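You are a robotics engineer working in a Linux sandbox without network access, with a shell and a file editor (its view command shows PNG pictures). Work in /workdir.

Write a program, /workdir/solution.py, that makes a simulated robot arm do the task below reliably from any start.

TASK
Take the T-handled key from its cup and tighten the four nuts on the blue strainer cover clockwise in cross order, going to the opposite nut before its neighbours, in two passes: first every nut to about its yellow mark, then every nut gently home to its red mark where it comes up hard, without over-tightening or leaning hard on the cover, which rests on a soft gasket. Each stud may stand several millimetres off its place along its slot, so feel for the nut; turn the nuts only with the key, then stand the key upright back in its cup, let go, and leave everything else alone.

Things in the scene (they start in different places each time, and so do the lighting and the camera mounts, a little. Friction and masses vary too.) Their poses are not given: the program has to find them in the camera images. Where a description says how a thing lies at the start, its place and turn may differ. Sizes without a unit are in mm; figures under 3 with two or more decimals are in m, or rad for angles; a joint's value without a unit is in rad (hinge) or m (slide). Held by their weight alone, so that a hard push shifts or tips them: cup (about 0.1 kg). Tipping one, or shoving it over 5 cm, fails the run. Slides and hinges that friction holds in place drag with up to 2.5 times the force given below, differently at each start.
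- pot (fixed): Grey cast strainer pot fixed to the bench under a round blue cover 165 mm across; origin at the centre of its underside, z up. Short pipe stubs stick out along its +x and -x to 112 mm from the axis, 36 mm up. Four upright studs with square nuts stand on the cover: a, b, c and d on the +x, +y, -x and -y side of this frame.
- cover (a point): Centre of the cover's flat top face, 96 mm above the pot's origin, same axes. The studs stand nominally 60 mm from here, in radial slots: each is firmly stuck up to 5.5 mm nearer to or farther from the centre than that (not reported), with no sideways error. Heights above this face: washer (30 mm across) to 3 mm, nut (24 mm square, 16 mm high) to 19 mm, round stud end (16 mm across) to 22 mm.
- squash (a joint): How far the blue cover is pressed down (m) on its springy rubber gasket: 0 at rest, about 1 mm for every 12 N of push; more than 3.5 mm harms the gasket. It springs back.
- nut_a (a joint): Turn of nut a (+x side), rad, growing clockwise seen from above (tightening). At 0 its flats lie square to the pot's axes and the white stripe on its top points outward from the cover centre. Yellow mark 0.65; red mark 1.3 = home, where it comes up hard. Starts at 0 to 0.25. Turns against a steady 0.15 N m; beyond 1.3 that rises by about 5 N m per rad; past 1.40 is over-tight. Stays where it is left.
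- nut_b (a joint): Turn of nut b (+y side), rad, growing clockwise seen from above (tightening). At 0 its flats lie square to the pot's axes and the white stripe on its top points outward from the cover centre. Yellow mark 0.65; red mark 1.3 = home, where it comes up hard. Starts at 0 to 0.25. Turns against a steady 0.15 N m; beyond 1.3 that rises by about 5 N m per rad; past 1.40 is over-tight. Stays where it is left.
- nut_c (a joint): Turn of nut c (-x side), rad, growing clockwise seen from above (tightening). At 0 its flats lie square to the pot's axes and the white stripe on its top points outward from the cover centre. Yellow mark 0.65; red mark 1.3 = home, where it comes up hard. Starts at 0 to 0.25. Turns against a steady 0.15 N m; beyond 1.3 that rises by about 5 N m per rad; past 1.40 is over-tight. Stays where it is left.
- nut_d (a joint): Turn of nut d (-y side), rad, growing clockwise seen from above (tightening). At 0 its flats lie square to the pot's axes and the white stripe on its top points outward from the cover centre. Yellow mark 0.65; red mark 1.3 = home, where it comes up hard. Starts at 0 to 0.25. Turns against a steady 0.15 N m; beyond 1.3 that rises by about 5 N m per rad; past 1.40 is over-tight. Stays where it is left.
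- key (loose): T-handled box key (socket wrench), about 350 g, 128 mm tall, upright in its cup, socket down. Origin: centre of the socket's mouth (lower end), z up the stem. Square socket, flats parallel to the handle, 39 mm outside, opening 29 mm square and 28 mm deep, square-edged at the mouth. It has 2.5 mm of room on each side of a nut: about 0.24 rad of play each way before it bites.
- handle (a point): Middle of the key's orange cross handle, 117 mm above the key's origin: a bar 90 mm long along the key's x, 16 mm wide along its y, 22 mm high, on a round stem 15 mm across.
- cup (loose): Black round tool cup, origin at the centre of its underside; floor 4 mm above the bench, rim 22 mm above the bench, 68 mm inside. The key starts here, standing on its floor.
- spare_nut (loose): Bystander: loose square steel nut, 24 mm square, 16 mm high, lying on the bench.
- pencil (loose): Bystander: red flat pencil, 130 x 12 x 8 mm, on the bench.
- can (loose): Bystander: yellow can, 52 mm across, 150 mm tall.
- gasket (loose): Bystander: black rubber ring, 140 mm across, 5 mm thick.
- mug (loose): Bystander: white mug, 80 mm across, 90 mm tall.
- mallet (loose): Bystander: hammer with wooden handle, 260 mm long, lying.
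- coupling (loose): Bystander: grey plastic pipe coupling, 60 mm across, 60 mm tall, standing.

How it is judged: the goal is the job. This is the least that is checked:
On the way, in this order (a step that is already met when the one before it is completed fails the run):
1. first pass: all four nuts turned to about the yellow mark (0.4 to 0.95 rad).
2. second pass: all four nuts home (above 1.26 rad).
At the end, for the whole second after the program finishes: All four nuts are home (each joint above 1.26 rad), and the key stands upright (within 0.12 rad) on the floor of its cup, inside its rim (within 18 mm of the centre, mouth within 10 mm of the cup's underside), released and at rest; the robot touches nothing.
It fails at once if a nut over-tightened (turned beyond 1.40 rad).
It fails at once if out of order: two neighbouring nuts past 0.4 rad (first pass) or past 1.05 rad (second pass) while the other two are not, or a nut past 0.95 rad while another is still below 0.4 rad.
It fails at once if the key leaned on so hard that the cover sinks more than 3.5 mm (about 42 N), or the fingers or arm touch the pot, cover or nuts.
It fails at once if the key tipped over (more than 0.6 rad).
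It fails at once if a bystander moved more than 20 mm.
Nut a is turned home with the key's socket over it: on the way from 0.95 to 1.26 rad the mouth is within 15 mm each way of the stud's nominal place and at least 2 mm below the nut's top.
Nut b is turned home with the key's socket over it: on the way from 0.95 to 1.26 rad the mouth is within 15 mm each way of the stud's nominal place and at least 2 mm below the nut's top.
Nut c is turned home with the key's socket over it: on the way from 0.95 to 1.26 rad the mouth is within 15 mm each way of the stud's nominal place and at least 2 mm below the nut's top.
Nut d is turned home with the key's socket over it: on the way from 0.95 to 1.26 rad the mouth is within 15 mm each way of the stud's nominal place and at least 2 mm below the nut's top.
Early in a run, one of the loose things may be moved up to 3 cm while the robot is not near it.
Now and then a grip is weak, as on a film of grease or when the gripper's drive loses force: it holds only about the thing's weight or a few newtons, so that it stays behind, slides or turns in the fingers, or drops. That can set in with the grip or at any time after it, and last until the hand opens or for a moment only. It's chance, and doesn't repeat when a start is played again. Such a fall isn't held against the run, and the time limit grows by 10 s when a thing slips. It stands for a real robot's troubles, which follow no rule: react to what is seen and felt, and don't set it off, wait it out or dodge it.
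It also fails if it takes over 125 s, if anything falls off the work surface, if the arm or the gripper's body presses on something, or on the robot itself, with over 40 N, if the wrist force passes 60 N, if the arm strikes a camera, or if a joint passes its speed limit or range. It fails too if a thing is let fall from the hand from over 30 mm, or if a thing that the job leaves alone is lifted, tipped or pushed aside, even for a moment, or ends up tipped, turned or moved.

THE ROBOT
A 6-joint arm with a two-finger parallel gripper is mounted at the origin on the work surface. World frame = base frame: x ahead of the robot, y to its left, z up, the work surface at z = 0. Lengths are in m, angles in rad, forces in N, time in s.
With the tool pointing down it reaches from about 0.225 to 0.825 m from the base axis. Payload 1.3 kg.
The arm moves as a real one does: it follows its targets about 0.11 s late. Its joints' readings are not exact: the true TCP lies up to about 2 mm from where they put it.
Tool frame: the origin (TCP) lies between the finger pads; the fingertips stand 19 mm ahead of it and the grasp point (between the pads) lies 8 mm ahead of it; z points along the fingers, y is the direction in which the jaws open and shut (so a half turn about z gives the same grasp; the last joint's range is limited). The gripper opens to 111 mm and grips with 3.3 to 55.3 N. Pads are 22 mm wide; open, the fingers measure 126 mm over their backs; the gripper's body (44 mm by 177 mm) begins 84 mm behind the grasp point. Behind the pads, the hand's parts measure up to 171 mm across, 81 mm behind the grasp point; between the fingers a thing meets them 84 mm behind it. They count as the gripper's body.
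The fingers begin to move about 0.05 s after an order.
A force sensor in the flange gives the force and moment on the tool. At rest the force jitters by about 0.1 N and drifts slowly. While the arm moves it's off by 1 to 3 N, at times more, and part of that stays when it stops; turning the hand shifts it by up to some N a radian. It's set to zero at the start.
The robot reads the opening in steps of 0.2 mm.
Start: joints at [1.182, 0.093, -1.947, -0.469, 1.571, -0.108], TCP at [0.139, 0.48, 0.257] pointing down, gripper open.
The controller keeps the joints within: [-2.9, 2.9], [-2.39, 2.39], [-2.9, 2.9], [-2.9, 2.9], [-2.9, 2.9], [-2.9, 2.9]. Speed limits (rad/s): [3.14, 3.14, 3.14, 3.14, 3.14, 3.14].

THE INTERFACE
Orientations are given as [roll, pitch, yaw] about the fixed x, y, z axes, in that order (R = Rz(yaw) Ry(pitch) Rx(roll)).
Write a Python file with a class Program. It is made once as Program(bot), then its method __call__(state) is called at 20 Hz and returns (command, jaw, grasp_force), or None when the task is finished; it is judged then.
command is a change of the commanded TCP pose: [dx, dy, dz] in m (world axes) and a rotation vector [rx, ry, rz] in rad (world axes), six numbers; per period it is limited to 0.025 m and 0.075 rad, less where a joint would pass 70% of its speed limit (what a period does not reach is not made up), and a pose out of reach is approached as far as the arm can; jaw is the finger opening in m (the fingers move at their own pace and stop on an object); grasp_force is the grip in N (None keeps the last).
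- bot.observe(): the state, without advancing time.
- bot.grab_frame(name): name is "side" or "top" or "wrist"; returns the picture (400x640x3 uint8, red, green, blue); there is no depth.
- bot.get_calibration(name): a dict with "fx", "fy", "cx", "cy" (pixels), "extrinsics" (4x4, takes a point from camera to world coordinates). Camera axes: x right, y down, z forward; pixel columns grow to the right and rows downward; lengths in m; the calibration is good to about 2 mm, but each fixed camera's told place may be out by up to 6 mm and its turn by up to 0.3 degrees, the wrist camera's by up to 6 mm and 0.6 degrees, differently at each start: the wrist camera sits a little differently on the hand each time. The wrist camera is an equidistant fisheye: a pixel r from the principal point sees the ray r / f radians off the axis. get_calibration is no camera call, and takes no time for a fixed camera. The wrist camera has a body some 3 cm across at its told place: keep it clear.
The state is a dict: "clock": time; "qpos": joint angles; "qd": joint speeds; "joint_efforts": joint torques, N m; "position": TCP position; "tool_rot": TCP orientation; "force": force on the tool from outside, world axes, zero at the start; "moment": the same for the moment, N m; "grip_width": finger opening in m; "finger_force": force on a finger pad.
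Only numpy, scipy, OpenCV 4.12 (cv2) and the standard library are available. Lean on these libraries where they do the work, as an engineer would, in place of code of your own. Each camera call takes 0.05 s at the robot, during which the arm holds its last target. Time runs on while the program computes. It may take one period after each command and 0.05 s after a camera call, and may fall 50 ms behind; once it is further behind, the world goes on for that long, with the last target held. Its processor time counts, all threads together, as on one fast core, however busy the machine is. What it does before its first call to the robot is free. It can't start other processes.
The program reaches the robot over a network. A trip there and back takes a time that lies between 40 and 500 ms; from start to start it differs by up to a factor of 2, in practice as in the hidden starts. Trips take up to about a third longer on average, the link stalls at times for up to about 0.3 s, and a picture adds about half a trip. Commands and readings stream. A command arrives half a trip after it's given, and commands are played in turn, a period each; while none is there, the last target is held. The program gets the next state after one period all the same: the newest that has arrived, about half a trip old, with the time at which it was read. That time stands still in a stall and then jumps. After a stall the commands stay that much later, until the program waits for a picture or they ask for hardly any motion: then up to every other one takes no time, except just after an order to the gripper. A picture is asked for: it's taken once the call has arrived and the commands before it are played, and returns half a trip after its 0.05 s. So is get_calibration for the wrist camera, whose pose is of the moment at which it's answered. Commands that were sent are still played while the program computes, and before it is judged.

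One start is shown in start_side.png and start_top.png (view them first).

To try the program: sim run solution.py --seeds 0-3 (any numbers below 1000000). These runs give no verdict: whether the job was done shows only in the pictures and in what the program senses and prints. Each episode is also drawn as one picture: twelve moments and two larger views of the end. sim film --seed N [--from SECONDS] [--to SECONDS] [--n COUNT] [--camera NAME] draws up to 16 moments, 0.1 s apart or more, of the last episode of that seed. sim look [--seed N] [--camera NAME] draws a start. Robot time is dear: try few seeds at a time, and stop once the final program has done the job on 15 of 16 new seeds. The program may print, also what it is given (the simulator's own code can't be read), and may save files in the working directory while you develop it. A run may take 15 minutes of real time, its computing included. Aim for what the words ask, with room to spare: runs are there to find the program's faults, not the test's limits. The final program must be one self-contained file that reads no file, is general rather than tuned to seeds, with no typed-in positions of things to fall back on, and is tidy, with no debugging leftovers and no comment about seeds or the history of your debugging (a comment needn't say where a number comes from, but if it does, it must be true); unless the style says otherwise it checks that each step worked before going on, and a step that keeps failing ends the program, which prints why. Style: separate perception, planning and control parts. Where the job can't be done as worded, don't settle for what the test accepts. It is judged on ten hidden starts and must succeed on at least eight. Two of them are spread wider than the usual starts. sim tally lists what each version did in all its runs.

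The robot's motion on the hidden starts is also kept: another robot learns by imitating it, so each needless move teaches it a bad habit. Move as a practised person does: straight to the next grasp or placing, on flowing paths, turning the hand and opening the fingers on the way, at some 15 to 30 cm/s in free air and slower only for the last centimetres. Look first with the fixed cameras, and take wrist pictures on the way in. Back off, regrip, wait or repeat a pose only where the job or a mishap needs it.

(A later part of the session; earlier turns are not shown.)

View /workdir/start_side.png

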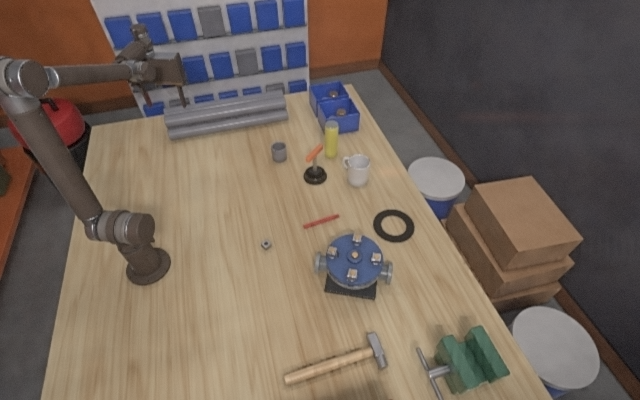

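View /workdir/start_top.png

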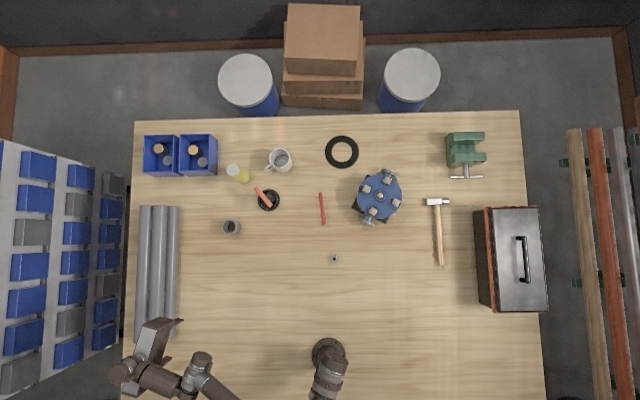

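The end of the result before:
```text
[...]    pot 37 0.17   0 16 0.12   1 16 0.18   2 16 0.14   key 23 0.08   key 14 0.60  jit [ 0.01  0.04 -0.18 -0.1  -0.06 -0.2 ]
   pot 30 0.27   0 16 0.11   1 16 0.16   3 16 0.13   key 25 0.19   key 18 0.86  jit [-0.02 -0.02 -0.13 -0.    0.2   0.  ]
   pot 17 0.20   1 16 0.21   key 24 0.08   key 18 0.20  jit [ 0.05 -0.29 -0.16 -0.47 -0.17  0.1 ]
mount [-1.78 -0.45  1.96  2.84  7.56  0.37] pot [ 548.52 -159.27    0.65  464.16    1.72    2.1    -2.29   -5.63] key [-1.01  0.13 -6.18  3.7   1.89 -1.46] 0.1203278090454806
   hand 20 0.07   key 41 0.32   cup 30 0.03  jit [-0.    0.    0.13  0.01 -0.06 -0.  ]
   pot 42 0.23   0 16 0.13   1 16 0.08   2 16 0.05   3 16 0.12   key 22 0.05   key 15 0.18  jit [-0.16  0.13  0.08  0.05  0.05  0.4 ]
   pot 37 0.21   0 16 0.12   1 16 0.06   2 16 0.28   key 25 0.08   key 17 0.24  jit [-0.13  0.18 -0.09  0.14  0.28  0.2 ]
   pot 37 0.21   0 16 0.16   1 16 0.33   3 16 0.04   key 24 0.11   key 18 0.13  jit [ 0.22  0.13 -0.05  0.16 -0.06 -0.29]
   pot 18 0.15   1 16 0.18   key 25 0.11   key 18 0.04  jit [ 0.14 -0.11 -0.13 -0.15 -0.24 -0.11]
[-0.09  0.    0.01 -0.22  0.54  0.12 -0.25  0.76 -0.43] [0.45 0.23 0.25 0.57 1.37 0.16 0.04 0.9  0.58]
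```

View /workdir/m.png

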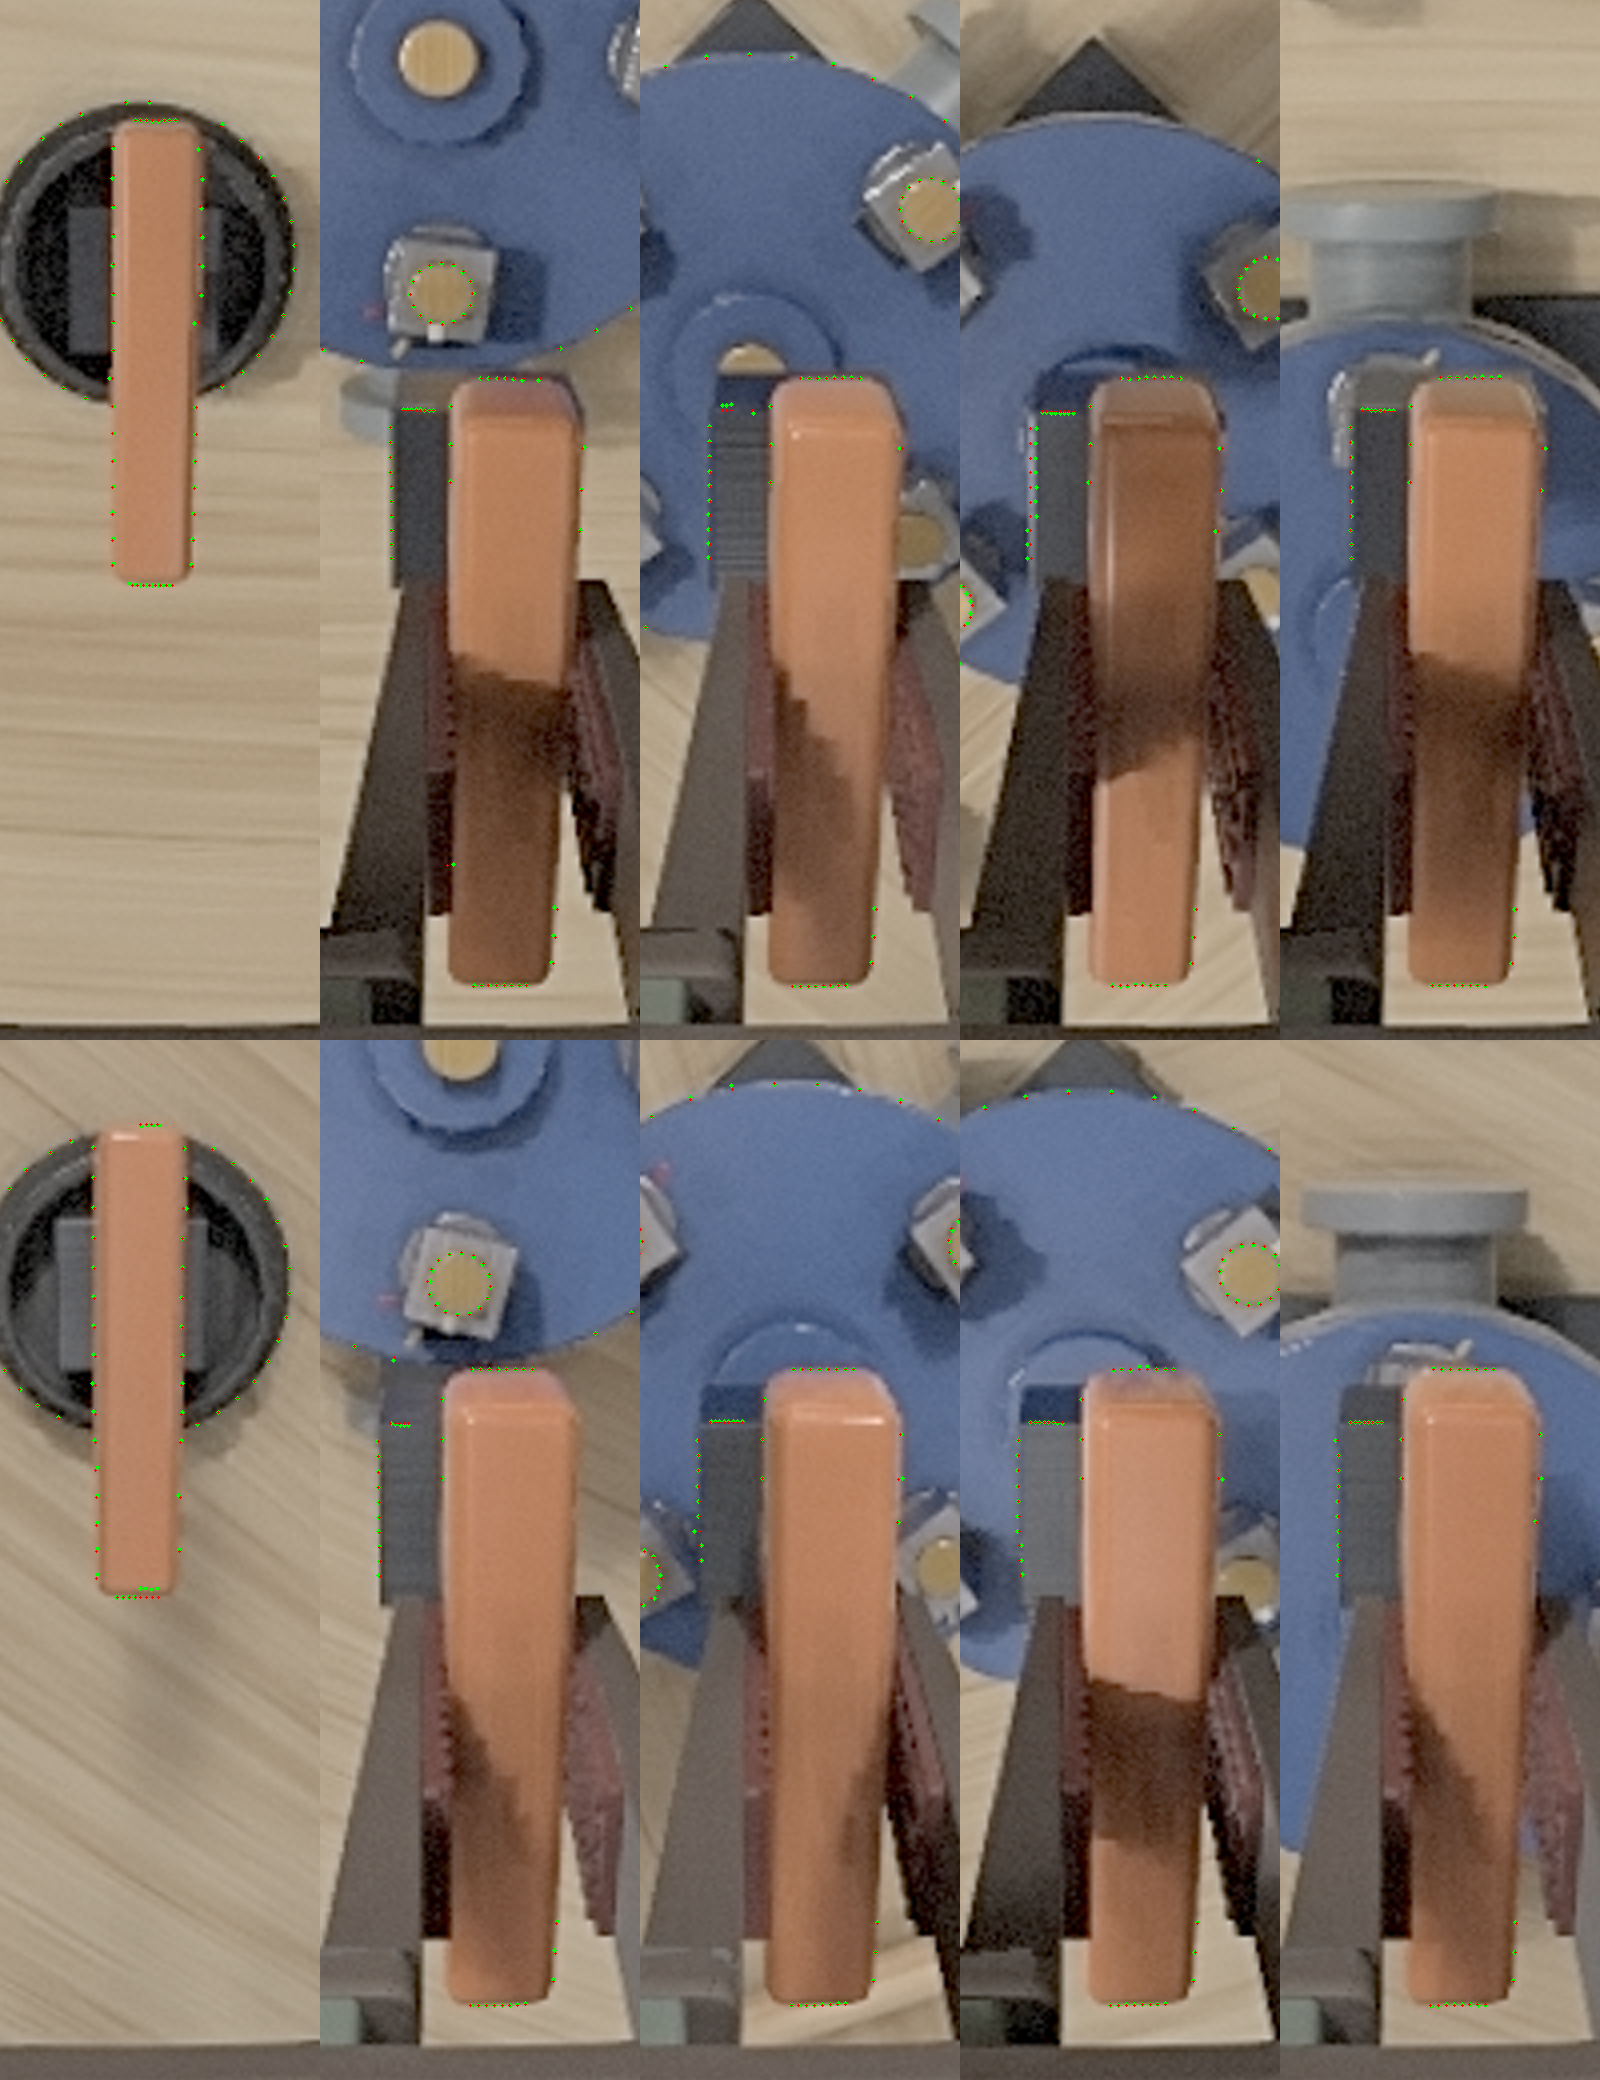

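```bash
cd /workdir; cat > v.py <<'E'
from part1 import *
import pickle
np.set_printoptions(precision=1,suppress=True,linewidth=200)
log,pics,top=pickle.load(open('data/p2_4452.pkl','rb'))
for t,s,p,q in log:
    if 2.6<s['clock']<7.0 or 9.2<s['clock']<11 or 12.8<s['clock']<14.3:
        H=hand_pose(s); m=apply(H,np.array([0,0,-.123]))
        print(t,'%.2f'%s['clock'],p[2].round(4),(m-p+[0,0,.123])*1e3,(s['qpos']*1e3),s['joint_efforts'][1:4].round(2))
E
python3 v.py
```

```text
tokey 2.62 0.2134 [-35.   60.1  10.9] [  238.2  -205.1 -2340.7  -575.3  1560.1  -565.9] [-0.2  6.5 -3.1]
tokey 2.67 0.2127 [-33.6  56.4  10.3] [  209.9  -199.1 -2340.6  -580.6  1559.7  -580.4] [-0.1  7.5 -3.1]
tokey 2.73 0.2122 [-31.   48.7   8.5] [  171.9  -189.7 -2340.7  -587.4  1559.8  -599.2] [-0.4  9.4 -3.1]
tokey 2.77 0.2117 [-29.4  42.5   6.8] [  140.9  -181.1 -2340.6  -593.3  1559.8  -613.8] [-0.5 11.3 -3.1]
tokey 2.82 0.2113 [-28.6  37.6   5.4] [  118.3  -173.7 -2340.2  -597.5  1557.2  -624.8] [-0.9 11.8 -3.2]
tokey 2.88 0.2109 [-26.3  33.9   4. ] [   91.4  -163.5 -2337.6  -603.4  1565.3  -638.6] [-0.8 11.8 -3.2]
tokey 2.92 0.2106 [-23.5  29.8   3.6] [   70.3  -154.9 -2333.8  -608.6  1567.6  -649.1] [-1.  11.3 -3.1]
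tokey 2.98 0.2104 [-20.7  24.4   3.2] [   51.3  -146.8 -2330.   -613.1  1565.8  -658.4] [-1.  11.3 -3.1]
tokey 3.02 0.2102 [-18.1  18.3   2.7] [   34.6  -139.2 -2326.3  -616.9  1561.3  -666.4] [-1.2 11.3 -3.1]
tokey 3.08 0.2101 [-15.6  13.    2.2] [   19.8  -132.  -2322.6  -620.3  1558.6  -673.3] [-1.  11.5 -3.2]
tokey 3.12 0.2101 [-13.3  10.8   2. ] [   10.1  -125.6 -2318.8  -623.   1560.9  -678.4] [-1.4 11.4 -3.1]
tokey 3.17 0.21 [-10.4   8.    1.7] [    0.2  -118.5 -2314.1  -625.9  1563.   -683.5] [-1.4 11.2 -3.1]
tokey 3.23 0.21 [-7.5  5.1  1.4] [   -9.   -111.  -2309.2  -628.6  1564.3  -688.3] [-1.5 11.2 -3.1]
tokey 3.27 0.21 [-5.7  3.6  1.1] [  -14.   -106.4 -2306.3  -630.   1565.6  -691.1] [-1.6 11.2 -3.1]
tokey 3.32 0.21 [-4.1  2.   0.8] [  -18.8  -101.7 -2303.4  -631.5  1566.5  -693.8] [-1.7 11.2 -3.1]
tokey 3.38 0.21 [-2.7  0.8  0.5] [  -22.6   -97.6 -2300.9  -632.8  1567.6  -696.1] [-1.7 11.2 -3.1]
tokey 3.42 0.21 [-1.9  0.2  0.3] [  -24.4   -95.4 -2299.5  -633.4  1568.1  -697.3] [-1.7 11.2 -3.1]
tokey 3.48 0.21 [-1.2 -0.2  0.1] [  -26.    -93.2 -2298.2  -634.1  1568.7  -698.4] [-1.7 11.2 -3.1]
tokey 3.52 0.2099 [-0.8 -0.4  0.1] [  -26.7   -92.1 -2297.4  -634.4  1569.2  -699. ] [-1.7 11.2 -3.1]
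tokey 4.17 0.2093 [-0.4 -0.2  0.8] [  -26.8   -90.5 -2296.   -634.7  1570.7  -699.5] [-1.6 11.3 -3.1]
tokey 4.22 0.2078 [-1.2 -0.8  2.3] [  -26.8   -90.5 -2296.   -634.7  1570.7  -699.5] [-1.6 11.3 -3.1]
tokey 4.26 0.2053 [-2.5 -1.8  4.7] [  -26.8   -90.5 -2296.   -634.7  1570.8  -699.5] [-1.6 11.3 -3.1]
tokey 4.33 0.2019 [-4.3 -3.2  8.2] [  -26.8   -90.5 -2296.   -634.7  1570.8  -699.5] [-1.6 11.3 -3.1]
tokey 4.38 0.1976 [-6.5 -5.  12.5] [  -26.8   -90.5 -2296.   -634.7  1570.8  -699.5] [-1.5 11.3 -3.1]
tokey 4.42 0.1927 [-9.1 -7.1 17.4] [  -26.8   -90.5 -2296.   -634.7  1570.8  -699.5] [-0.9 11.2 -3.3]
tokey 4.47 0.1875 [-11.4  -9.2  22.6] [  -26.7   -89.9 -2296.   -636.   1570.8  -699.5] [-1.2 11.  -3.1]
tokey 4.53 0.1823 [-13.4 -11.4  27.4] [  -26.8   -87.5 -2295.9  -639.1  1570.8  -699.5] [-1.1 10.3 -3.1]
tokey 4.58 0.1774 [-14.7 -13.4  31.3] [  -26.7   -82.6 -2296.   -644.9  1571.   -698.1] [-1.1  9.3 -3.1]
tokey 4.62 0.1731 [-14.7 -14.9  34. ] [  -25.6   -74.7 -2295.9  -654.5  1570.5  -695.3] [-1.   7.8 -3.1]
tokey 4.67 0.1697 [-13.7 -15.1  35.1] [  -22.5   -63.6 -2295.9  -667.5  1570.8  -691.7] [-1.2  5.8 -3.1]
tokey 4.72 0.1672 [-11.7 -14.6  34.5] [  -18.5   -49.5 -2296.   -684.   1570.8  -687.5] [-1.4  4.9 -3. ]
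tokey 4.77 0.1657 [ -9.9 -13.6  32.5] [  -14.5   -36.1 -2297.1  -699.5  1570.7  -683.5] [-1.4  4.8 -3. ]
tokey 4.83 0.1651 [ -7.4 -11.5  27.2] [   -8.7   -15.2 -2299.7  -722.   1570.7  -677.6] [-2.2  5.1 -3.1]
tokey 4.87 0.165 [-5.4 -9.8 22.9] [   -4.3     0.  -2301.5  -738.5  1570.8  -673.4] [-2.5  5.1 -3.2]
tokey 4.92 0.165 [-2.9 -7.7 17.9] [    0.6    17.8 -2303.3  -757.7  1570.9  -668.6] [-2.8  5.  -3.2]
tokey 4.97 0.165 [-0.7 -5.8 13.3] [    5.     34.1 -2304.6  -774.8  1571.1  -664.2] [-3.2  4.9 -3.2]
tokey 5.03 0.165 [ 1.3 -3.8  8.9] [    9.2    49.8 -2306.   -791.3  1572.   -659.9] [-3.5  4.7 -3.2]
tokey 5.07 0.165 [ 1.9 -2.5  6.2] [   11.7    58.1 -2307.4  -800.2  1572.5  -657.6] [-3.6  4.8 -3.2]
tokey 5.12 0.1649 [ 2.  -0.9  3.5] [   14.4    66.  -2309.4  -808.4  1574.   -655.4] [-3.7  4.8 -3.2]
tokey 5.75 0.1644 [0.1 0.3 0.9] [   19.3    71.1 -2315.1  -815.9  1571.4  -653.2] [-3.   4.6 -3.1]
tokey 5.79 0.1631 [0.1 0.2 2.1] [   19.3    71.2 -2315.1  -815.9  1571.3  -653.2] [-3.   4.6 -3. ]
tokey 5.85 0.1611 [0.1 0.2 4.2] [   19.3    71.2 -2315.2  -815.9  1571.2  -653.2] [-2.9  4.6 -3. ]
tokey 5.89 0.1582 [0.  0.2 7.1] [   19.3    71.1 -2315.2  -815.9  1571.1  -653.2] [-2.9  4.6 -3. ]
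tokey 5.94 0.1545 [ 0.1  0.2 10.7] [   19.3    71.1 -2315.2  -815.9  1571.1  -653.2] [-2.8  4.6 -3. ]
tokey 6.00 0.1504 [ 0.   0.1 14.8] [   19.3    71.1 -2315.3  -815.9  1571.   -653.2] [-2.1  4.6 -3.2]
tokey 6.05 0.146 [ 0.1  0.2 19.1] [   19.4    71.6 -2315.6  -817.   1570.9  -653.2] [-2.6  4.5 -3.1]
tokey 6.10 0.1416 [ 0.3  0.1 22.8] [   19.3    73.4 -2316.5  -820.   1571.   -653.2] [-2.7  4.4 -3.1]
tokey 6.15 0.1375 [ 0.3  0.2 25.6] [   19.4    76.6 -2318.6  -825.3  1571.1  -653.2] [-2.6  4.4 -3.1]
tokey 6.20 0.1338 [ 0.3  0.2 27.2] [   19.3    81.7 -2321.8  -833.7  1571.   -653.2] [-2.6  4.3 -3.1]
tokey 6.25 0.1309 [ 0.3  0.2 27.2] [   19.3    88.7 -2326.2  -845.   1571.   -653.2] [-2.7  4.3 -3.1]
tokey 6.30 0.1289 [ 0.1  0.1 25.8] [   19.3    97.5 -2331.5  -858.4  1571.   -653.2] [-3.1  4.3 -3.1]
tokey 6.34 0.1276 [-0.1  0.1 23.9] [   19.4   105.3 -2336.3  -870.5  1570.8  -653.2] [-3.   4.4 -3.1]
tokey 6.39 0.1271 [ 0.   0.2 20.5] [   19.3   115.6 -2342.1  -886.9  1571.   -653.2] [-3.1  4.1 -3.1]
tokey 6.45 0.127 [-0.2  0.1 15.6] [   19.3   128.7 -2349.2  -906.5  1570.9  -653.1] [-3.4  4.2 -3.1]
tokey 6.50 0.127 [-0.4  0.1 11.4] [   19.3   139.8 -2355.   -922.7  1570.9  -653.1] [-3.6  4.2 -3.2]
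tokey 6.54 0.127 [-0.5  0.1  8.3] [   19.3   148.2 -2359.3  -935.1  1570.9  -653.2] [-3.8  4.2 -3.2]
tokey 6.60 0.127 [-0.6  0.1  4.7] [   19.3   158.2 -2364.2  -949.8  1570.9  -653.2] [-4.   4.1 -3.2]
tokey 6.65 0.127 [-0.6  0.1  2.5] [   19.3   164.6 -2367.2  -959.2  1570.9  -653.2] [-4.   4.1 -3.2]
tokey 6.70 0.127 [-0.5  0.1  1.1] [   19.3   168.6 -2369.1  -965.5  1571.   -653.2] [-4.   4.  -3.2]
tokey 6.75 0.127 [-0.4  0.1  0.4] [   19.3   170.8 -2370.1  -969.1  1570.9  -653.2] [-3.9  4.  -3.2]
tokey 6.80 0.127 [-0.1  0.1  0.2] [   19.3   171.6 -2370.5  -971.   1571.   -653.2] [-3.8  3.9 -3.1]
tokey 6.85 0.127 [0.  0.1 0.2] [   19.3   171.9 -2370.5  -971.8  1570.9  -653.2] [-3.7  3.8 -3.1]
tokey 6.90 0.127 [0.1 0.1 0.2] [   19.3   171.9 -2370.6  -972.1  1571.   -653.2] [-3.6  3.8 -3.1]
tokey 6.95 0.127 [0.1 0.  0.2] [   19.3   171.9 -2370.6  -972.1  1570.7  -653.1] [-3.7  3.8 -3.1]
lift 9.21 0.1323 [-0.5  1.3 -5.3] [   18.9   171.9 -2371.3  -971.7  1575.1  -657.9] [-3.4  4.  -3. ]
lift 9.27 0.1365 [-0.4  1.3 -9.6] [   18.9   171.9 -2371.3  -971.7  1575.1  -657.9] [-3.4  4.  -3. ]
lift 9.32 0.1423 [ -0.5   1.3 -15.4] [   18.9   171.9 -2371.3  -971.7  1575.1  -657.9] [-3.6  4.  -3. ]
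lift 9.37 0.1495 [ -0.5   1.3 -22.6] [   18.9   171.9 -2371.3  -971.7  1575.   -657.9] [-4.1  4.1 -2.8]
lift 9.40 0.1581 [ -0.4   1.3 -31.2] [   19.    172.  -2371.3  -971.7  1575.1  -657.4] [-5.5  4.4 -2.5]
lift 9.47 0.1677 [ -0.5   1.3 -40.8] [   18.9   171.9 -2371.2  -971.2  1575.   -656.5] [-13.4   6.   -1.1]
lift 9.51 0.1783 [ -1.    1.2 -51.4] [   18.9   171.2 -2370.4  -967.7  1574.8  -656.3] [-16.3   7.8  -0.8]
lift 9.57 0.1895 [ -5.    0.3 -62.3] [   18.5   164.4 -2370.1  -951.1  1572.9  -655.5] [-16.8  10.1  -1.4]
lift 9.62 0.201 [ -9.1  -0.6 -72.6] [   18.5   155.  -2368.9  -930.5  1570.5  -655.2] [-19.   12.4  -1.9]
lift 9.67 0.2125 [-10.   -0.9 -79.6] [   18.5   140.9 -2362.9  -908.3  1569.3  -655.3] [-18.3  12.2  -1.8]
lift 9.72 0.2237 [ -9.2  -1.1 -83.7] [   18.4   122.8 -2352.5  -881.5  1569.   -655.3] [-17.4  11.5  -1.6]
lift 9.77 0.2343 [ -8.6  -1.  -86.1] [   18.5   102.  -2339.8  -849.   1569.   -655.4] [-16.9  11.5  -1.6]
lift 9.82 0.2439 [ -8.5  -0.9 -86.7] [   18.5    79.4 -2325.3  -811.8  1569.2  -655.4] [-16.7  12.   -1.6]
lift 9.87 0.2525 [ -8.3  -0.9 -85.2] [   18.5    55.7 -2308.8  -771.5  1569.2  -655.3] [-16.3  12.3  -1.6]
lift 9.91 0.2597 [ -8.1  -0.9 -83.5] [   18.5    35.6 -2293.5  -736.4  1569.2  -655.3] [-15.9  12.4  -1.6]
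lift 9.96 0.2655 [ -7.7  -0.9 -78. ] [   18.5    12.1 -2273.4  -693.5  1569.2  -655.3] [-15.4  12.5  -1.6]
lift 10.02 0.2697 [ -7.2  -0.9 -69.1] [   18.5   -13.8 -2248.8  -643.7  1569.2  -655.3] [-14.8  12.7  -1.5]
lift 10.06 0.2726 [ -6.9  -0.9 -62.7] [   18.5   -30.8 -2230.9  -609.3  1569.2  -655.3] [-14.5  12.8  -1.5]
lift 10.12 0.2742 [ -6.6  -0.9 -51.8] [   18.5   -51.9 -2206.2  -564.1  1569.2  -655.3] [-14.1  12.9  -1.5]
lift 10.16 0.2749 [ -6.3  -0.9 -44.2] [   18.5   -65.  -2189.3  -534.6  1569.2  -655.3] [-13.9  13.   -1.5]
lift 10.22 0.275 [ -6.1  -0.9 -34. ] [   18.5   -80.3 -2167.6  -498.1  1569.2  -655.3] [-13.7  13.   -1.4]
lift 10.26 0.275 [ -5.9  -0.9 -27.6] [   18.5   -89.2 -2154.   -476.   1569.2  -655.3] [-13.5  13.1  -1.4]
lift 10.31 0.275 [ -5.8  -0.9 -21.2] [   18.5   -97.6 -2140.1  -453.9  1569.2  -655.4] [-13.4  13.1  -1.4]
lift 10.37 0.275 [ -5.8  -0.9 -15.6] [   18.5  -104.8 -2127.7  -434.4  1569.2  -655.4] [-13.5  13.2  -1.4]
lift 10.42 0.275 [ -5.8  -0.9 -12.1] [   18.5  -109.  -2119.8  -422.1  1569.2  -655. ] [-14.   13.8  -1.6]
lift 10.47 0.275 [-5.1 -0.9 -9.1] [   18.5  -112.2 -2113.6  -414.7  1569.2  -654.6] [-13.9  13.8  -1.6]
lift 10.52 0.275 [-4.  -0.8 -6.6] [   18.5  -114.4 -2109.   -411.1  1569.2  -654.4] [-13.8  13.6  -1.5]
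lift 10.56 0.275 [-3.2 -0.8 -5.1] [   18.5  -115.8 -2106.3  -409.4  1569.2  -654.1] [-13.9  13.7  -1.5]
lift 10.62 0.275 [-2.6 -0.8 -3.8] [   18.5  -117.  -2104.2  -408.1  1569.2  -653.9] [-14.1  13.9  -1.6]
lift 10.67 0.275 [-2.2 -0.8 -3.1] [   18.4  -117.7 -2103.2  -407.5  1569.4  -653.8] [-14.2  14.1  -1.6]
lift 10.72 0.275 [-1.8 -0.6 -2.4] [   18.5  -118.3 -2102.2  -407.4  1569.9  -653.7] [-14.2  14.1  -1.6]
lift 10.77 0.275 [-1.4 -0.5 -1.8] [   18.5  -118.8 -2101.4  -407.5  1570.3  -653.6] [-14.2  14.1  -1.6]
lift 10.82 0.275 [-1.1 -0.4 -1.3] [   18.5  -119.2 -2100.7  -407.4  1570.3  -653.5] [-14.2  14.1  -1.6]
lift 10.87 0.275 [-0.8 -0.4 -1. ] [   18.5  -119.5 -2100.3  -407.4  1570.4  -653.4] [-14.2  14.1  -1.6]
lift 10.91 0.275 [-0.7 -0.4 -0.8] [   18.5  -119.7 -2100.   -407.4  1570.5  -653.4] [-14.2  14.1  -1.6]
lift 10.97 0.275 [-0.5 -0.3 -0.5] [   18.5  -119.9 -2099.6  -407.4  1570.6  -653.3] [-14.2  14.1  -1.6]
pot 12.84 0.2695 [-15.4  86.5   6.1] [ -121.   -108.  -2089.3  -415.7  1572.9  -747.9] [-3.  14.3 -3.8]
pot 12.88 0.2691 [-16.   90.1   6.3] [ -140.7  -103.4 -2086.3  -417.4  1572.8  -760.7] [-3.1 14.2 -3.8]
pot 12.93 0.2686 [-16.1  91.4   6.4] [ -165.2   -97.  -2081.9  -419.6  1573.   -776.7] [-3.1 14.2 -3.8]
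pot 12.99 0.2682 [-15.7  89.5   6.4] [ -194.9   -88.2 -2075.7  -422.2  1572.7  -795.8] [-3.3 14.2 -3.8]
pot 13.03 0.2678 [-15.9  90.8   6.4] [ -216.5   -81.1 -2070.5  -424.1  1572.7  -809.6] [-3.4 14.2 -3.8]
pot 13.08 0.2674 [-15.7  89.3   6.3] [ -242.5   -71.6 -2063.5  -426.4  1572.7  -826. ] [-3.5 14.2 -3.8]
pot 13.14 0.267 [-14.8  84.8   6.2] [ -272.6   -59.4 -2054.   -429.2  1572.6  -844.9] [-3.7 14.1 -3.8]
pot 13.18 0.2666 [-14.6  83.7   6.2] [ -293.8   -50.2 -2046.6  -431.   1572.5  -857.9] [-3.9 14.1 -3.8]
pot 13.24 0.2663 [-13.5  77.6   6. ] [ -322.6   -36.3 -2035.3  -433.5  1572.4  -875.5] [-4.1 14.1 -3.8]
pot 13.28 0.266 [-13.1  74.9   5.9] [ -342.3   -26.1 -2026.7  -435.   1572.1  -887.3] [-4.3 14.1 -3.8]
pot 13.34 0.2658 [-11.9  67.2   5.6] [ -368.6   -11.5 -2014.   -437.   1570.7  -902.8] [-4.5 14.  -3.8]
pot 13.39 0.2656 [-11.2  60.7   5.4] [ -389.9     1.1 -2002.9  -438.3  1568.5  -915.1] [-4.8 14.  -3.8]
pot 13.44 0.2654 [-10.5  53.5   5.2] [ -410.     13.5 -1991.6  -439.4  1566.   -926.3] [-5.  14.  -3.8]
pot 13.49 0.2653 [-9.9 45.9  5. ] [ -429.2    25.6 -1980.5  -440.3  1563.7  -936.4] [-5.2 14.  -3.7]
pot 13.54 0.2652 [-9.4 37.9  4.7] [ -447.8    37.1 -1969.7  -440.9  1562.3  -945.5] [-5.4 14.  -3.7]
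pot 13.59 0.2651 [-8.8 29.8  4.5] [ -465.7    47.9 -1959.3  -441.4  1562.1  -953.5] [-5.4 13.9 -3.8]
pot 13.64 0.265 [-8.5 21.   4. ] [ -480.3    58.6 -1949.5  -442.3  1557.5  -960.5] [-5.9 13.7 -3.6]
pot 13.69 0.265 [-6.6 17.   3.3] [ -490.4    68.2 -1940.9  -442.3  1562.8  -966.4] [-5.7 13.8 -3.7]
pot 13.74 0.265 [-4.2 15.   2.5] [ -497.6    76.9 -1933.4  -442.3  1571.1  -971.5] [-6.1 13.9 -3.8]
pot 13.79 0.265 [-2.1 12.7  1.8] [ -504.6    84.3 -1927.   -442.3  1578.5  -975.5] [-6.3 14.  -3.8]
pot 13.84 0.265 [-1.5  8.7  1.3] [ -509.3    90.3 -1921.6  -442.2  1575.9  -978.8] [-6.3 13.9 -3.8]
pot 13.89 0.265 [-1.6  4.6  0.9] [ -513.5    95.1 -1917.3  -442.3  1571.2  -981.3] [-6.4 13.9 -3.8]
pot 13.93 0.265 [-2.   1.7  0.7] [ -515.4    97.5 -1915.   -442.3  1566.   -982.5] [-6.4 13.9 -3.8]
pot 13.98 0.265 [-2.  -0.9  0.5] [ -518.4   100.6 -1912.2  -442.3  1563.7  -984.1] [-6.3 13.9 -3.8]
pot 14.04 0.265 [-1.1 -0.6  0.3] [ -518.7   102.4 -1910.6  -442.3  1566.1  -985. ] [-6.3 14.  -3.9]
pot 14.09 0.265 [-0.3  0.2  0.2] [ -519.1   103.2 -1910.   -442.3  1570.1  -985.4] [-6.3 14.  -3.9]
pot 14.14 0.265 [0.2 1.  0.1] [ -519.    103.5 -1909.7  -442.2  1572.9  -985.6] [-6.2 14.  -3.9]
pot 14.18 0.265 [0.6 1.5 0.1] [ -519.    103.7 -1909.6  -442.2  1574.9  -985.7] [-6.2 14.  -3.9]
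pot 14.24 0.265 [1.  2.  0.1] [ -519.    103.8 -1909.6  -442.5  1576.7  -985.7] [-6.2 14.  -3.8]
pot 14.29 0.265 [1.1 2.1 0.2] [ -519.    103.8 -1909.6  -442.8  1577.2  -985.7] [-6.2 14.  -3.8]
```

```bash
cd /workdir; python3 - <<'E'
from ed import Ed
rep=Ed('part1.py')
rep("line([h, 0.011, top], [h, 0.017, top], 8)","line([h, 0.0125, top], [h, 0.0175, top], 8)")
E
cat > part2.py <<'E'


# ----------------------------------------------------------------------------
# Planning. A "place" is (x, y, z, yaw) of a level frame: the hand's, or the held key's mouth.
# ----------------------------------------------------------------------------
PERIOD = 0.05
FAST, HOP, SLOW = 0.30, 0.18, 0.04                # m/s
ACCELERATION, TURN_RATE = 0.6, 1.1                # m/s^2, rad/s
TURN_WEIGHT = 0.12                                # m of path that one radian counts as
HOVER_Z, HOP_Z, CARRY_Z, SEATED_Z = 0.128, 0.138, 0.150, 0.103
GRIP_DEPTH = 0.003                                # handle's middle below the TCP


def plan_path(start, start_speed, waypoints, end_speed=0.0):
    """Places, one per period, along a spline that rounds the waypoints (x, y, z, yaw, speed)."""
    controls = np.array([[*start, waypoints[0][4]], *waypoints])
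    degree = min(2, len(controls) - 1)
    knots = np.r_[[0] * degree, np.linspace(0, 1, len(controls) - degree + 1), [1] * degree]
    curve = BSpline(knots, controls, degree)(np.linspace(0, 1, 300))
    moves = np.diff(curve[:, :4], axis=0) * [1, 1, 1, TURN_WEIGHT]
    lengths = np.linalg.norm(moves, axis=1) + 1e-9
    ways = moves / lengths[:, None]
    bend = np.linalg.norm(np.gradient(ways, axis=0), axis=1) / lengths
    limit = np.minimum.reduce([curve[1:, 4] / (np.linalg.norm(ways[:, :3], axis=1) + 1e-9),
                               TURN_RATE * TURN_WEIGHT / (abs(ways[:, 3]) + 1e-9),
                               np.sqrt(ACCELERATION / (bend + 1e-9))])
    speed = np.r_[start_speed, limit[:-1], end_speed]
    for i, length in enumerate(lengths):
        speed[i + 1] = min(speed[i + 1], np.sqrt(speed[i] ** 2 + 2 * ACCELERATION * length))
    for i, length in reversed(list(enumerate(lengths))):
        speed[i] = min(speed[i], np.sqrt(speed[i + 1] ** 2 + ACCELERATION * length))
    times = np.r_[0, np.cumsum(2 * lengths / (speed[1:] + speed[:-1] + 1e-9))]
    ticks = np.linspace(0, times[-1], int(np.ceil(times[-1] / PERIOD)) + 1)[1:]
    return np.column_stack([np.interp(ticks, times, column) for column in curve[:, :4].T])


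def grasp_yaw(handle, handle_yaw, hand_yaw):
    """The grasp of the handle that turns the hand least and keeps the wrist well inside its range."""
    outward = np.arctan2(handle[1], handle[0])
    return nearest_turn(handle_yaw, np.clip(hand_yaw, outward - 0.3, outward + 0.6), np.pi)


def plan_nuts(cover, cover_yaw, hand_yaw):
    """The key's yaw for an unturned nut, and a cross order that starts with the nut nearest the hand's rear."""
    outward = np.arctan2(cover[1], cover[0])
    square_yaw = nearest_turn(cover_yaw, np.clip(hand_yaw, outward + 0.2, outward + 1.2), QUARTER)
    first = round((square_yaw - cover_yaw) / QUARTER) + 2
    return square_yaw - cover_yaw, [(first + step) % 4 for step in (0, 2, 1, 3)]


# ----------------------------------------------------------------------------
# Control. Motions are generators that yield one robot command per period.
# ----------------------------------------------------------------------------
START_SAG = np.array([0.0009, 0.0020, 0.0017])    # the controller's first target less the first reading
GRIP_FORCE = 55.0
NUT_STIFFNESS = 5.0                               # N m per rad beyond home


class Slip(Exception):
    """The key is no longer firmly in the fingers."""


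class Arm:
    """Steers the hand, or the key in it, through a link whose readings come late."""

    def __init__(self, state):
        self.readings = deque([state], maxlen=60)
        self.target = pose(state["position"] + START_SAG, yaw_of(hand_pose(state)) * UP)
        self.jaw = state["grip_width"]
        self.place, self.speed = np.zeros(4), 0.0
        self.holding = False
        self.steer(np.eye(4))

    @property
    def state(self):
        return self.readings[-1]

    def read(self, state):
        if state["clock"] > self.state["clock"]:
            self.readings.append(state)

    def recent(self, name, count):
        return np.mean([state[name] for state in list(self.readings)[-count:]], axis=0)

    def steer(self, tip):
        """From now on, places are those of the frame `tip`, given in the hand."""
        self.tip = tip
        T = self.target @ tip
        self.place = self.as_place(T)
        self.tilt = cv2.Rodrigues(T[:3, :3] @ pose(0, -self.place[3] * UP)[:3, :3])[0].ravel()

    def as_place(self, T):
        return np.append(T[:3, 3], nearest_turn(yaw_of(T), self.place[3], 2 * np.pi))

    def measured(self):
        return self.as_place(hand_pose(self.state) @ self.tip)

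    def step(self, place):
        if self.holding and not self.grip_is_firm():
            raise Slip
        self.tilt = 0.75 * self.tilt
        self.speed = np.linalg.norm((place - self.place) * [1, 1, 1, TURN_WEIGHT]) / PERIOD
        self.place = np.array(place)
        before = self.target
        self.target = pose(place[:3], self.tilt) @ pose(0, place[3] * UP) @ np.linalg.inv(self.tip)
        turn = cv2.Rodrigues(self.target[:3, :3] @ before[:3, :3].T)[0].ravel()
        yield np.r_[self.target[:3, 3] - before[:3, 3], turn], self.jaw, GRIP_FORCE

    def hold(self, seconds):
        for _ in range(round(seconds / PERIOD)):
            yield from self.step(self.place)

    def hold_until(self, condition, timeout):
        deadline = self.state["clock"] + timeout
        while not condition() and self.state["clock"] < deadline:
            yield from self.step(self.place)
        return condition()

    def glide(self, waypoints, end_speed=0.0):
        for place in plan_path(self.place, self.speed, waypoints, end_speed):
            yield from self.step(place)

    def grip_is_firm(self):
        return (abs(self.state["grip_width"] - 2 * HANDLE_HALF[1]) < 0.002
                and self.state["finger_force"] > 0.4 * GRIP_FORCE)

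    def lower(self, aim, surface_z, through_z, touch=5.0):
        """Lower onto `aim` (a place); returns the load (force, moment) if something is met, else None.

        Once at surface_z the target stays only a little below the last reading, so that a
        touch that is reported late still presses gently. Below through_z the way is known to be free.
        """
        lead, rest = 0.0025, None
        deadline = self.state["clock"] + 8.0
        while self.state["clock"] < deadline:
            now = self.measured()
            load = np.r_[self.recent("force", 2), self.recent("moment", 2)]
            if rest is None or now[2] > surface_z + 0.010:
                rest = np.r_[self.recent("force", 4), self.recent("moment", 4)]
            if load[2] - rest[2] > touch:
                return load - rest
            if now[2] < through_z:
                return None
            floor = max(aim[2], min(now[2], surface_z) - lead)
            if now[2] > surface_z + 0.004 and np.linalg.norm(now[:2] - aim[:2]) > 0.0015:
                floor = surface_z + 0.002
            drop = np.clip(0.3 * (self.place[2] - floor), 0.0, SLOW * PERIOD)
            place = self.place + 0.3 * (aim - self.place)
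            place[2] = self.place[2] - drop
            yield from self.step(place)
        raise Failure("the key does not come down")

    def turn_home(self, brisk_yaw, last_yaw):
        """Turn clockwise until the nut comes up hard; returns whether it did before last_yaw.

        Up to brisk_yaw the nut is known to run free, which gives its running torque. Beyond it, the
        target leads the last reading by no more than would take the nut a little past home.
        """
        firm, most = 0.12, 0.27                   # N m above the running torque
        running, rate = [], 0.0
        deadline = self.state["clock"] + 12.0
        while self.state["clock"] < deadline:
            now, torque = self.measured()[3], self.recent("moment", 2)[2]
            goal = brisk_yaw
            if now > brisk_yaw + 0.02 or len(running) < 3:
                if now < brisk_yaw + 0.25:
                    running.append(torque)
                rise = 0.0
            else:
                rise = torque - np.median(running)
                if rise > firm:
                    return True
                if now < last_yaw:
                    return False
            if running:
                goal = min(goal, now - (most - max(rise, 0.0)) / NUT_STIFFNESS)
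            rate = np.clip((self.place[3] - goal) / 0.15, 0.0, min(0.8, rate + 0.15))
            place = self.place - [0, 0, 0, rate * PERIOD]
            place[2] += 0.3 * (SEATED_Z - place[2])
            yield from self.step(place)
        return False


# ----------------------------------------------------------------------------
# The job
# ----------------------------------------------------------------------------
class Program:
    def __init__(self, bot):
        self.bot = bot
        self.arm = Arm(bot.observe())
        self.commands = self.run()

    def __call__(self, state):
        self.arm.read(state)
        try:
            return next(self.commands, None)
        except Failure as failure:
            print("stopped:", failure)
            return None

    def run(self):
        handle, handle_yaw = self.survey()
        yield from self.fetch_key(handle, handle_yaw)
        self.square, order = plan_nuts(self.scene.x[Scene.POT], self.scene.pot_yaw, self.arm.place[3])
        yield from self.carry_to_cover(order[0])
        for home in (False, True):
            for nut in order:
                if home or nut != order[0]:
                    yield from self.hop_to(nut)
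                yield from self.seat(nut)
                yield from (self.turn_home(nut) if home else self.turn_to_yellow(nut))
        yield from self.put_key_back()

    def survey(self):
        self.lens = self.bot.get_calibration("wrist")
        told_mount = np.linalg.inv(hand_pose(self.bot.observe())) @ self.lens["extrinsics"]
        for name in ("top", "side"):
            calibration = self.bot.get_calibration(name)
            picture, camera = Picture(self.bot.grab_frame(name), calibration, False), calibration["extrinsics"]
            cover = find_cover(picture, camera, [0.52, 0.0], 0.45)
            handle = find_handle(picture, camera, np.array([0.52, 0.0, CUP_FLOOR + HANDLE_Z + 0.008]), 0.45)
            if cover and handle:
                self.scene = Scene(told_mount, *cover)
                return handle
        raise Failure("the fixed cameras do not show both the cover and the key")

    def look(self):
        yield from self.arm.hold(0.2)
        picture = Picture(self.bot.grab_frame("wrist"), self.lens, True)
        self.arm.read(self.bot.observe())
        self.scene.begin(picture, hand_pose(self.arm.state), self.arm.state["grip_width"])

    def steer_key(self):
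        self.arm.steer(self.scene.key @ pose(-HANDLE_Z * UP))

    def key_yaw(self, turn):
        return self.scene.pot_yaw + self.square - turn

    def fetch_key(self, handle, handle_yaw):
        arm, scene = self.arm, self.scene
        z = CUP_FLOOR + HANDLE_Z
        arm.jaw = 0.07
        yaw = grasp_yaw(handle, handle_yaw, arm.place[3])
        yield from arm.glide([(*handle[:2], z + 0.11, yaw, FAST), (*handle[:2], z + 0.07, yaw, FAST)])
        yield from self.look()
        scene.calibrate_on_fingers()
        if not scene.see_standing_key(np.r_[handle[:2], z], 0.06, 0.001):
            raise Failure("key not found")
        scene.mark_clear()
        scene.see_cup(scene.key[:3, 3], 10)
        x, y, _ = scene.key[:3, 3]
        yaw = nearest_turn(yaw_of(scene.key), yaw, np.pi)
        arm.jaw = 0.04
        yield from arm.glide([(x, y, z + 0.05, yaw, HOP), (x, y, z + 0.03, yaw, HOP), (x, y, z + GRIP_DEPTH, yaw, 0.08)])
        arm.jaw = 0.0
        if not (yield from arm.hold_until(arm.grip_is_firm, 2.5)):
            raise Failure("no grip")
        scene.take_key(hand_pose(arm.state))
        self.steer_key()
        arm.holding = True

    def carry_to_cover(self, nut):
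        arm, scene = self.arm, self.scene
        x, y, _, yaw = arm.place
        view_yaw = self.key_yaw(scene.nut_turn[nut])
        view = (scene.stud(nut) - 0.038 * heading(self.key_yaw(0.0)))[:2]
        yield from arm.glide([(x, y, 0.03, yaw, 0.08), (x, y, CARRY_Z, yaw, FAST),
                              (*view, CARRY_Z, view_yaw, FAST), (*view, HOP_Z, view_yaw, HOP)])
        yield from self.look()
        seen = scene.see_cover(first=True)
        self.read_nuts(seen)
        self.steer_key()
        stud, yaw = scene.stud(nut), self.key_yaw(scene.nut_turn[nut])
        yield from arm.glide([(*stud[:2], HOP_Z, yaw, HOP), (*stud[:2], HOVER_Z, yaw, SLOW)], 0.02)

    def read_nuts(self, seen):
        for nut in seen:
            turn = self.scene.read_turn(nut)
            if turn is not None:
                self.scene.nut_turn[nut] = turn

    def leave_nut(self):
        x, y, z, yaw = self.arm.place
        return [(x, y, z + 0.002, yaw + 0.16, SLOW), (x, y, NUT_Z - 0.003, yaw + PLAY, SLOW), (x, y, HOP_Z, yaw + PLAY, 0.12)]

    def hop_to(self, nut):
        arm, scene = self.arm, self.scene
        stud, yaw = scene.stud(nut), self.key_yaw(scene.nut_turn[nut])
        yield from arm.glide([*self.leave_nut(), (*stud[:2], HOP_Z, yaw, HOP), (*stud[:2], HOVER_Z, yaw, 0.1)])
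        yield from self.look()
        scene.loosen(Scene.KEY, [0.0005, 0, 0.0005, 0.001, 0.01, 0.002])
        self.read_nuts(scene.see_cover(first=False))
        self.steer_key()

    def seat(self, nut):
        stud = self.scene.stud(nut)
        aim = np.r_[stud[:2], SEATED_Z, self.key_yaw(self.scene.nut_turn[nut])]
        load = yield from self.arm.lower(aim, NUT_Z, NUT_Z - 0.0025)
        if load is not None:
            raise Failure(f"blocked {load}")

    def turn_to_yellow(self, nut):
        x, y, _, yaw = self.arm.place
        yield from self.arm.glide([(x, y, SEATED_Z, yaw - 0.15, SLOW), (x, y, SEATED_Z, self.key_yaw(YELLOW + PLAY), SLOW)])
        yield from self.arm.hold(0.1)
        self.scene.nut_turn[nut] = YELLOW

    def turn_home(self, nut):
        if not (yield from self.arm.turn_home(self.key_yaw(HOME + PLAY - 0.13), self.key_yaw(HOME + PLAY + 0.15))):
            raise Failure("not home")
        self.scene.nut_turn[nut] = HOME

    def put_key_back(self):
        arm, scene = self.arm, self.scene
        yaw = arm.place[3] + PLAY
        yield from arm.glide([*self.leave_nut(), (*scene.cup[:2], CARRY_Z, yaw, FAST), (*scene.cup[:2], 0.105, yaw, HOP)])
        yield from self.look()
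        if not scene.see_cup(scene.cup, 28):
            raise Failure("cup not found")
        x, y, _ = scene.cup
        yield from arm.glide([(x, y, 0.07, yaw, HOP), (x, y, 0.04, yaw, HOP), (x, y, 0.018, yaw, SLOW)], SLOW)
        yield from arm.lower(np.array([x, y, -0.002, yaw]), CUP_FLOOR, 0.0, 2.5)
        arm.holding, arm.jaw = False, 0.05
        yield from arm.hold(0.25)
        x, y, z, yaw = arm.place
        yield from arm.glide([(x, y, z + 0.07, yaw, HOP)])
        yield from self.look()
E
python3 - <<'E'
from ed import Ed
rep=Ed('part1.py')
rep('''        """Start on a new wrist picture, and mark the pixels that the hand and key leave clear."""
''','''        """Start on a new wrist picture."""
''')
rep('''[0.002] * 3)
        solids =''','''[0.002] * 3)
        self.mark_clear()

    def mark_clear(self):
        """Mark the pixels that the hand and the key leave clear."""
        opening = self.opening
        solids =''')
rep("np.zeros(picture.rgb.shape","np.zeros(self.picture.rgb.shape")
E
cat > devtail.py <<'E'


import pickle, sys, os, traceback
_P = Program
class _Bot:
    def __init__(s,b,o): s.b=b; s.o=o
    def observe(s): return s.b.observe()
    def get_calibration(s,n): return s.b.get_calibration(n)
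    def grab_frame(s,n):
        im=s.b.grab_frame(n); s.o.pics.append([n,im,s.b.observe(),s.o.where(),None]); return im
class Program(_P):
    def __init__(s,bot):
        s.log=[]; s.pics=[]; s.stack=''; s.cal=bot.get_calibration('top'); s.id='%d'%(s.cal['extrinsics'][0,3]*1e5)
        super().__init__(_Bot(bot,s))
    def where(s):
        f=sys._getframe(); n=[]
        while f: n.append(f.f_code.co_name); f=f.f_back
        return '/'.join(x for x in n[::-1] if x not in('where','grab_frame','__call__','look'))[-40:]
    def __call__(s,st):
        try: r=super().__call__(st)
        except Exception: traceback.print_exc(file=sys.stdout); r=None
        g=s.commands; n=[]
        while g is not None: n.append(g.__name__); g=g.gi_yieldfrom
        sc=getattr(s,'scene',None)
        if s.pics and s.pics[-1][4] is None and sc: s.pics[-1][4]=(sc.x.copy(),sc.nut_turn.copy(),sc.held)
        r=inject(s,st,r,n)
        s.log.append(('/'.join(n[1:-1]),st,s.arm.place.copy(),s.arm.measured(),(s.key_yaw(0) if getattr(s,'square',None) is not None else 0)))
        if r is None:
            print('id',s.id,'t',st['clock']); pickle.dump((s.log,s.pics,s.cal,s.lens,sc and sc.told_mount),open('/workdir/data/r_%s.pkl'%s.id,'wb'))
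        return r
def inject(s,st,r,n): return r
E
cat > mk.sh <<'E'
cat part1.py part2.py > solution.py; cat solution.py devtail.py $1 > dev.py
E
sh mk.sh; sim run dev.py --seeds 2
```

```text
seed 2: ran (72.82 s, 0.12 s of it while the program computed)
  peaks (forces smoothed over 0.04 s; joint_speed as a share of its limit): {'wrist_N': 7.34, 'joint_speed': 0.39}
  printed:
    id 43114 t 70.8
seed 2 drawn, picture: /workdir/pics/film_7_2.png
1 run
```

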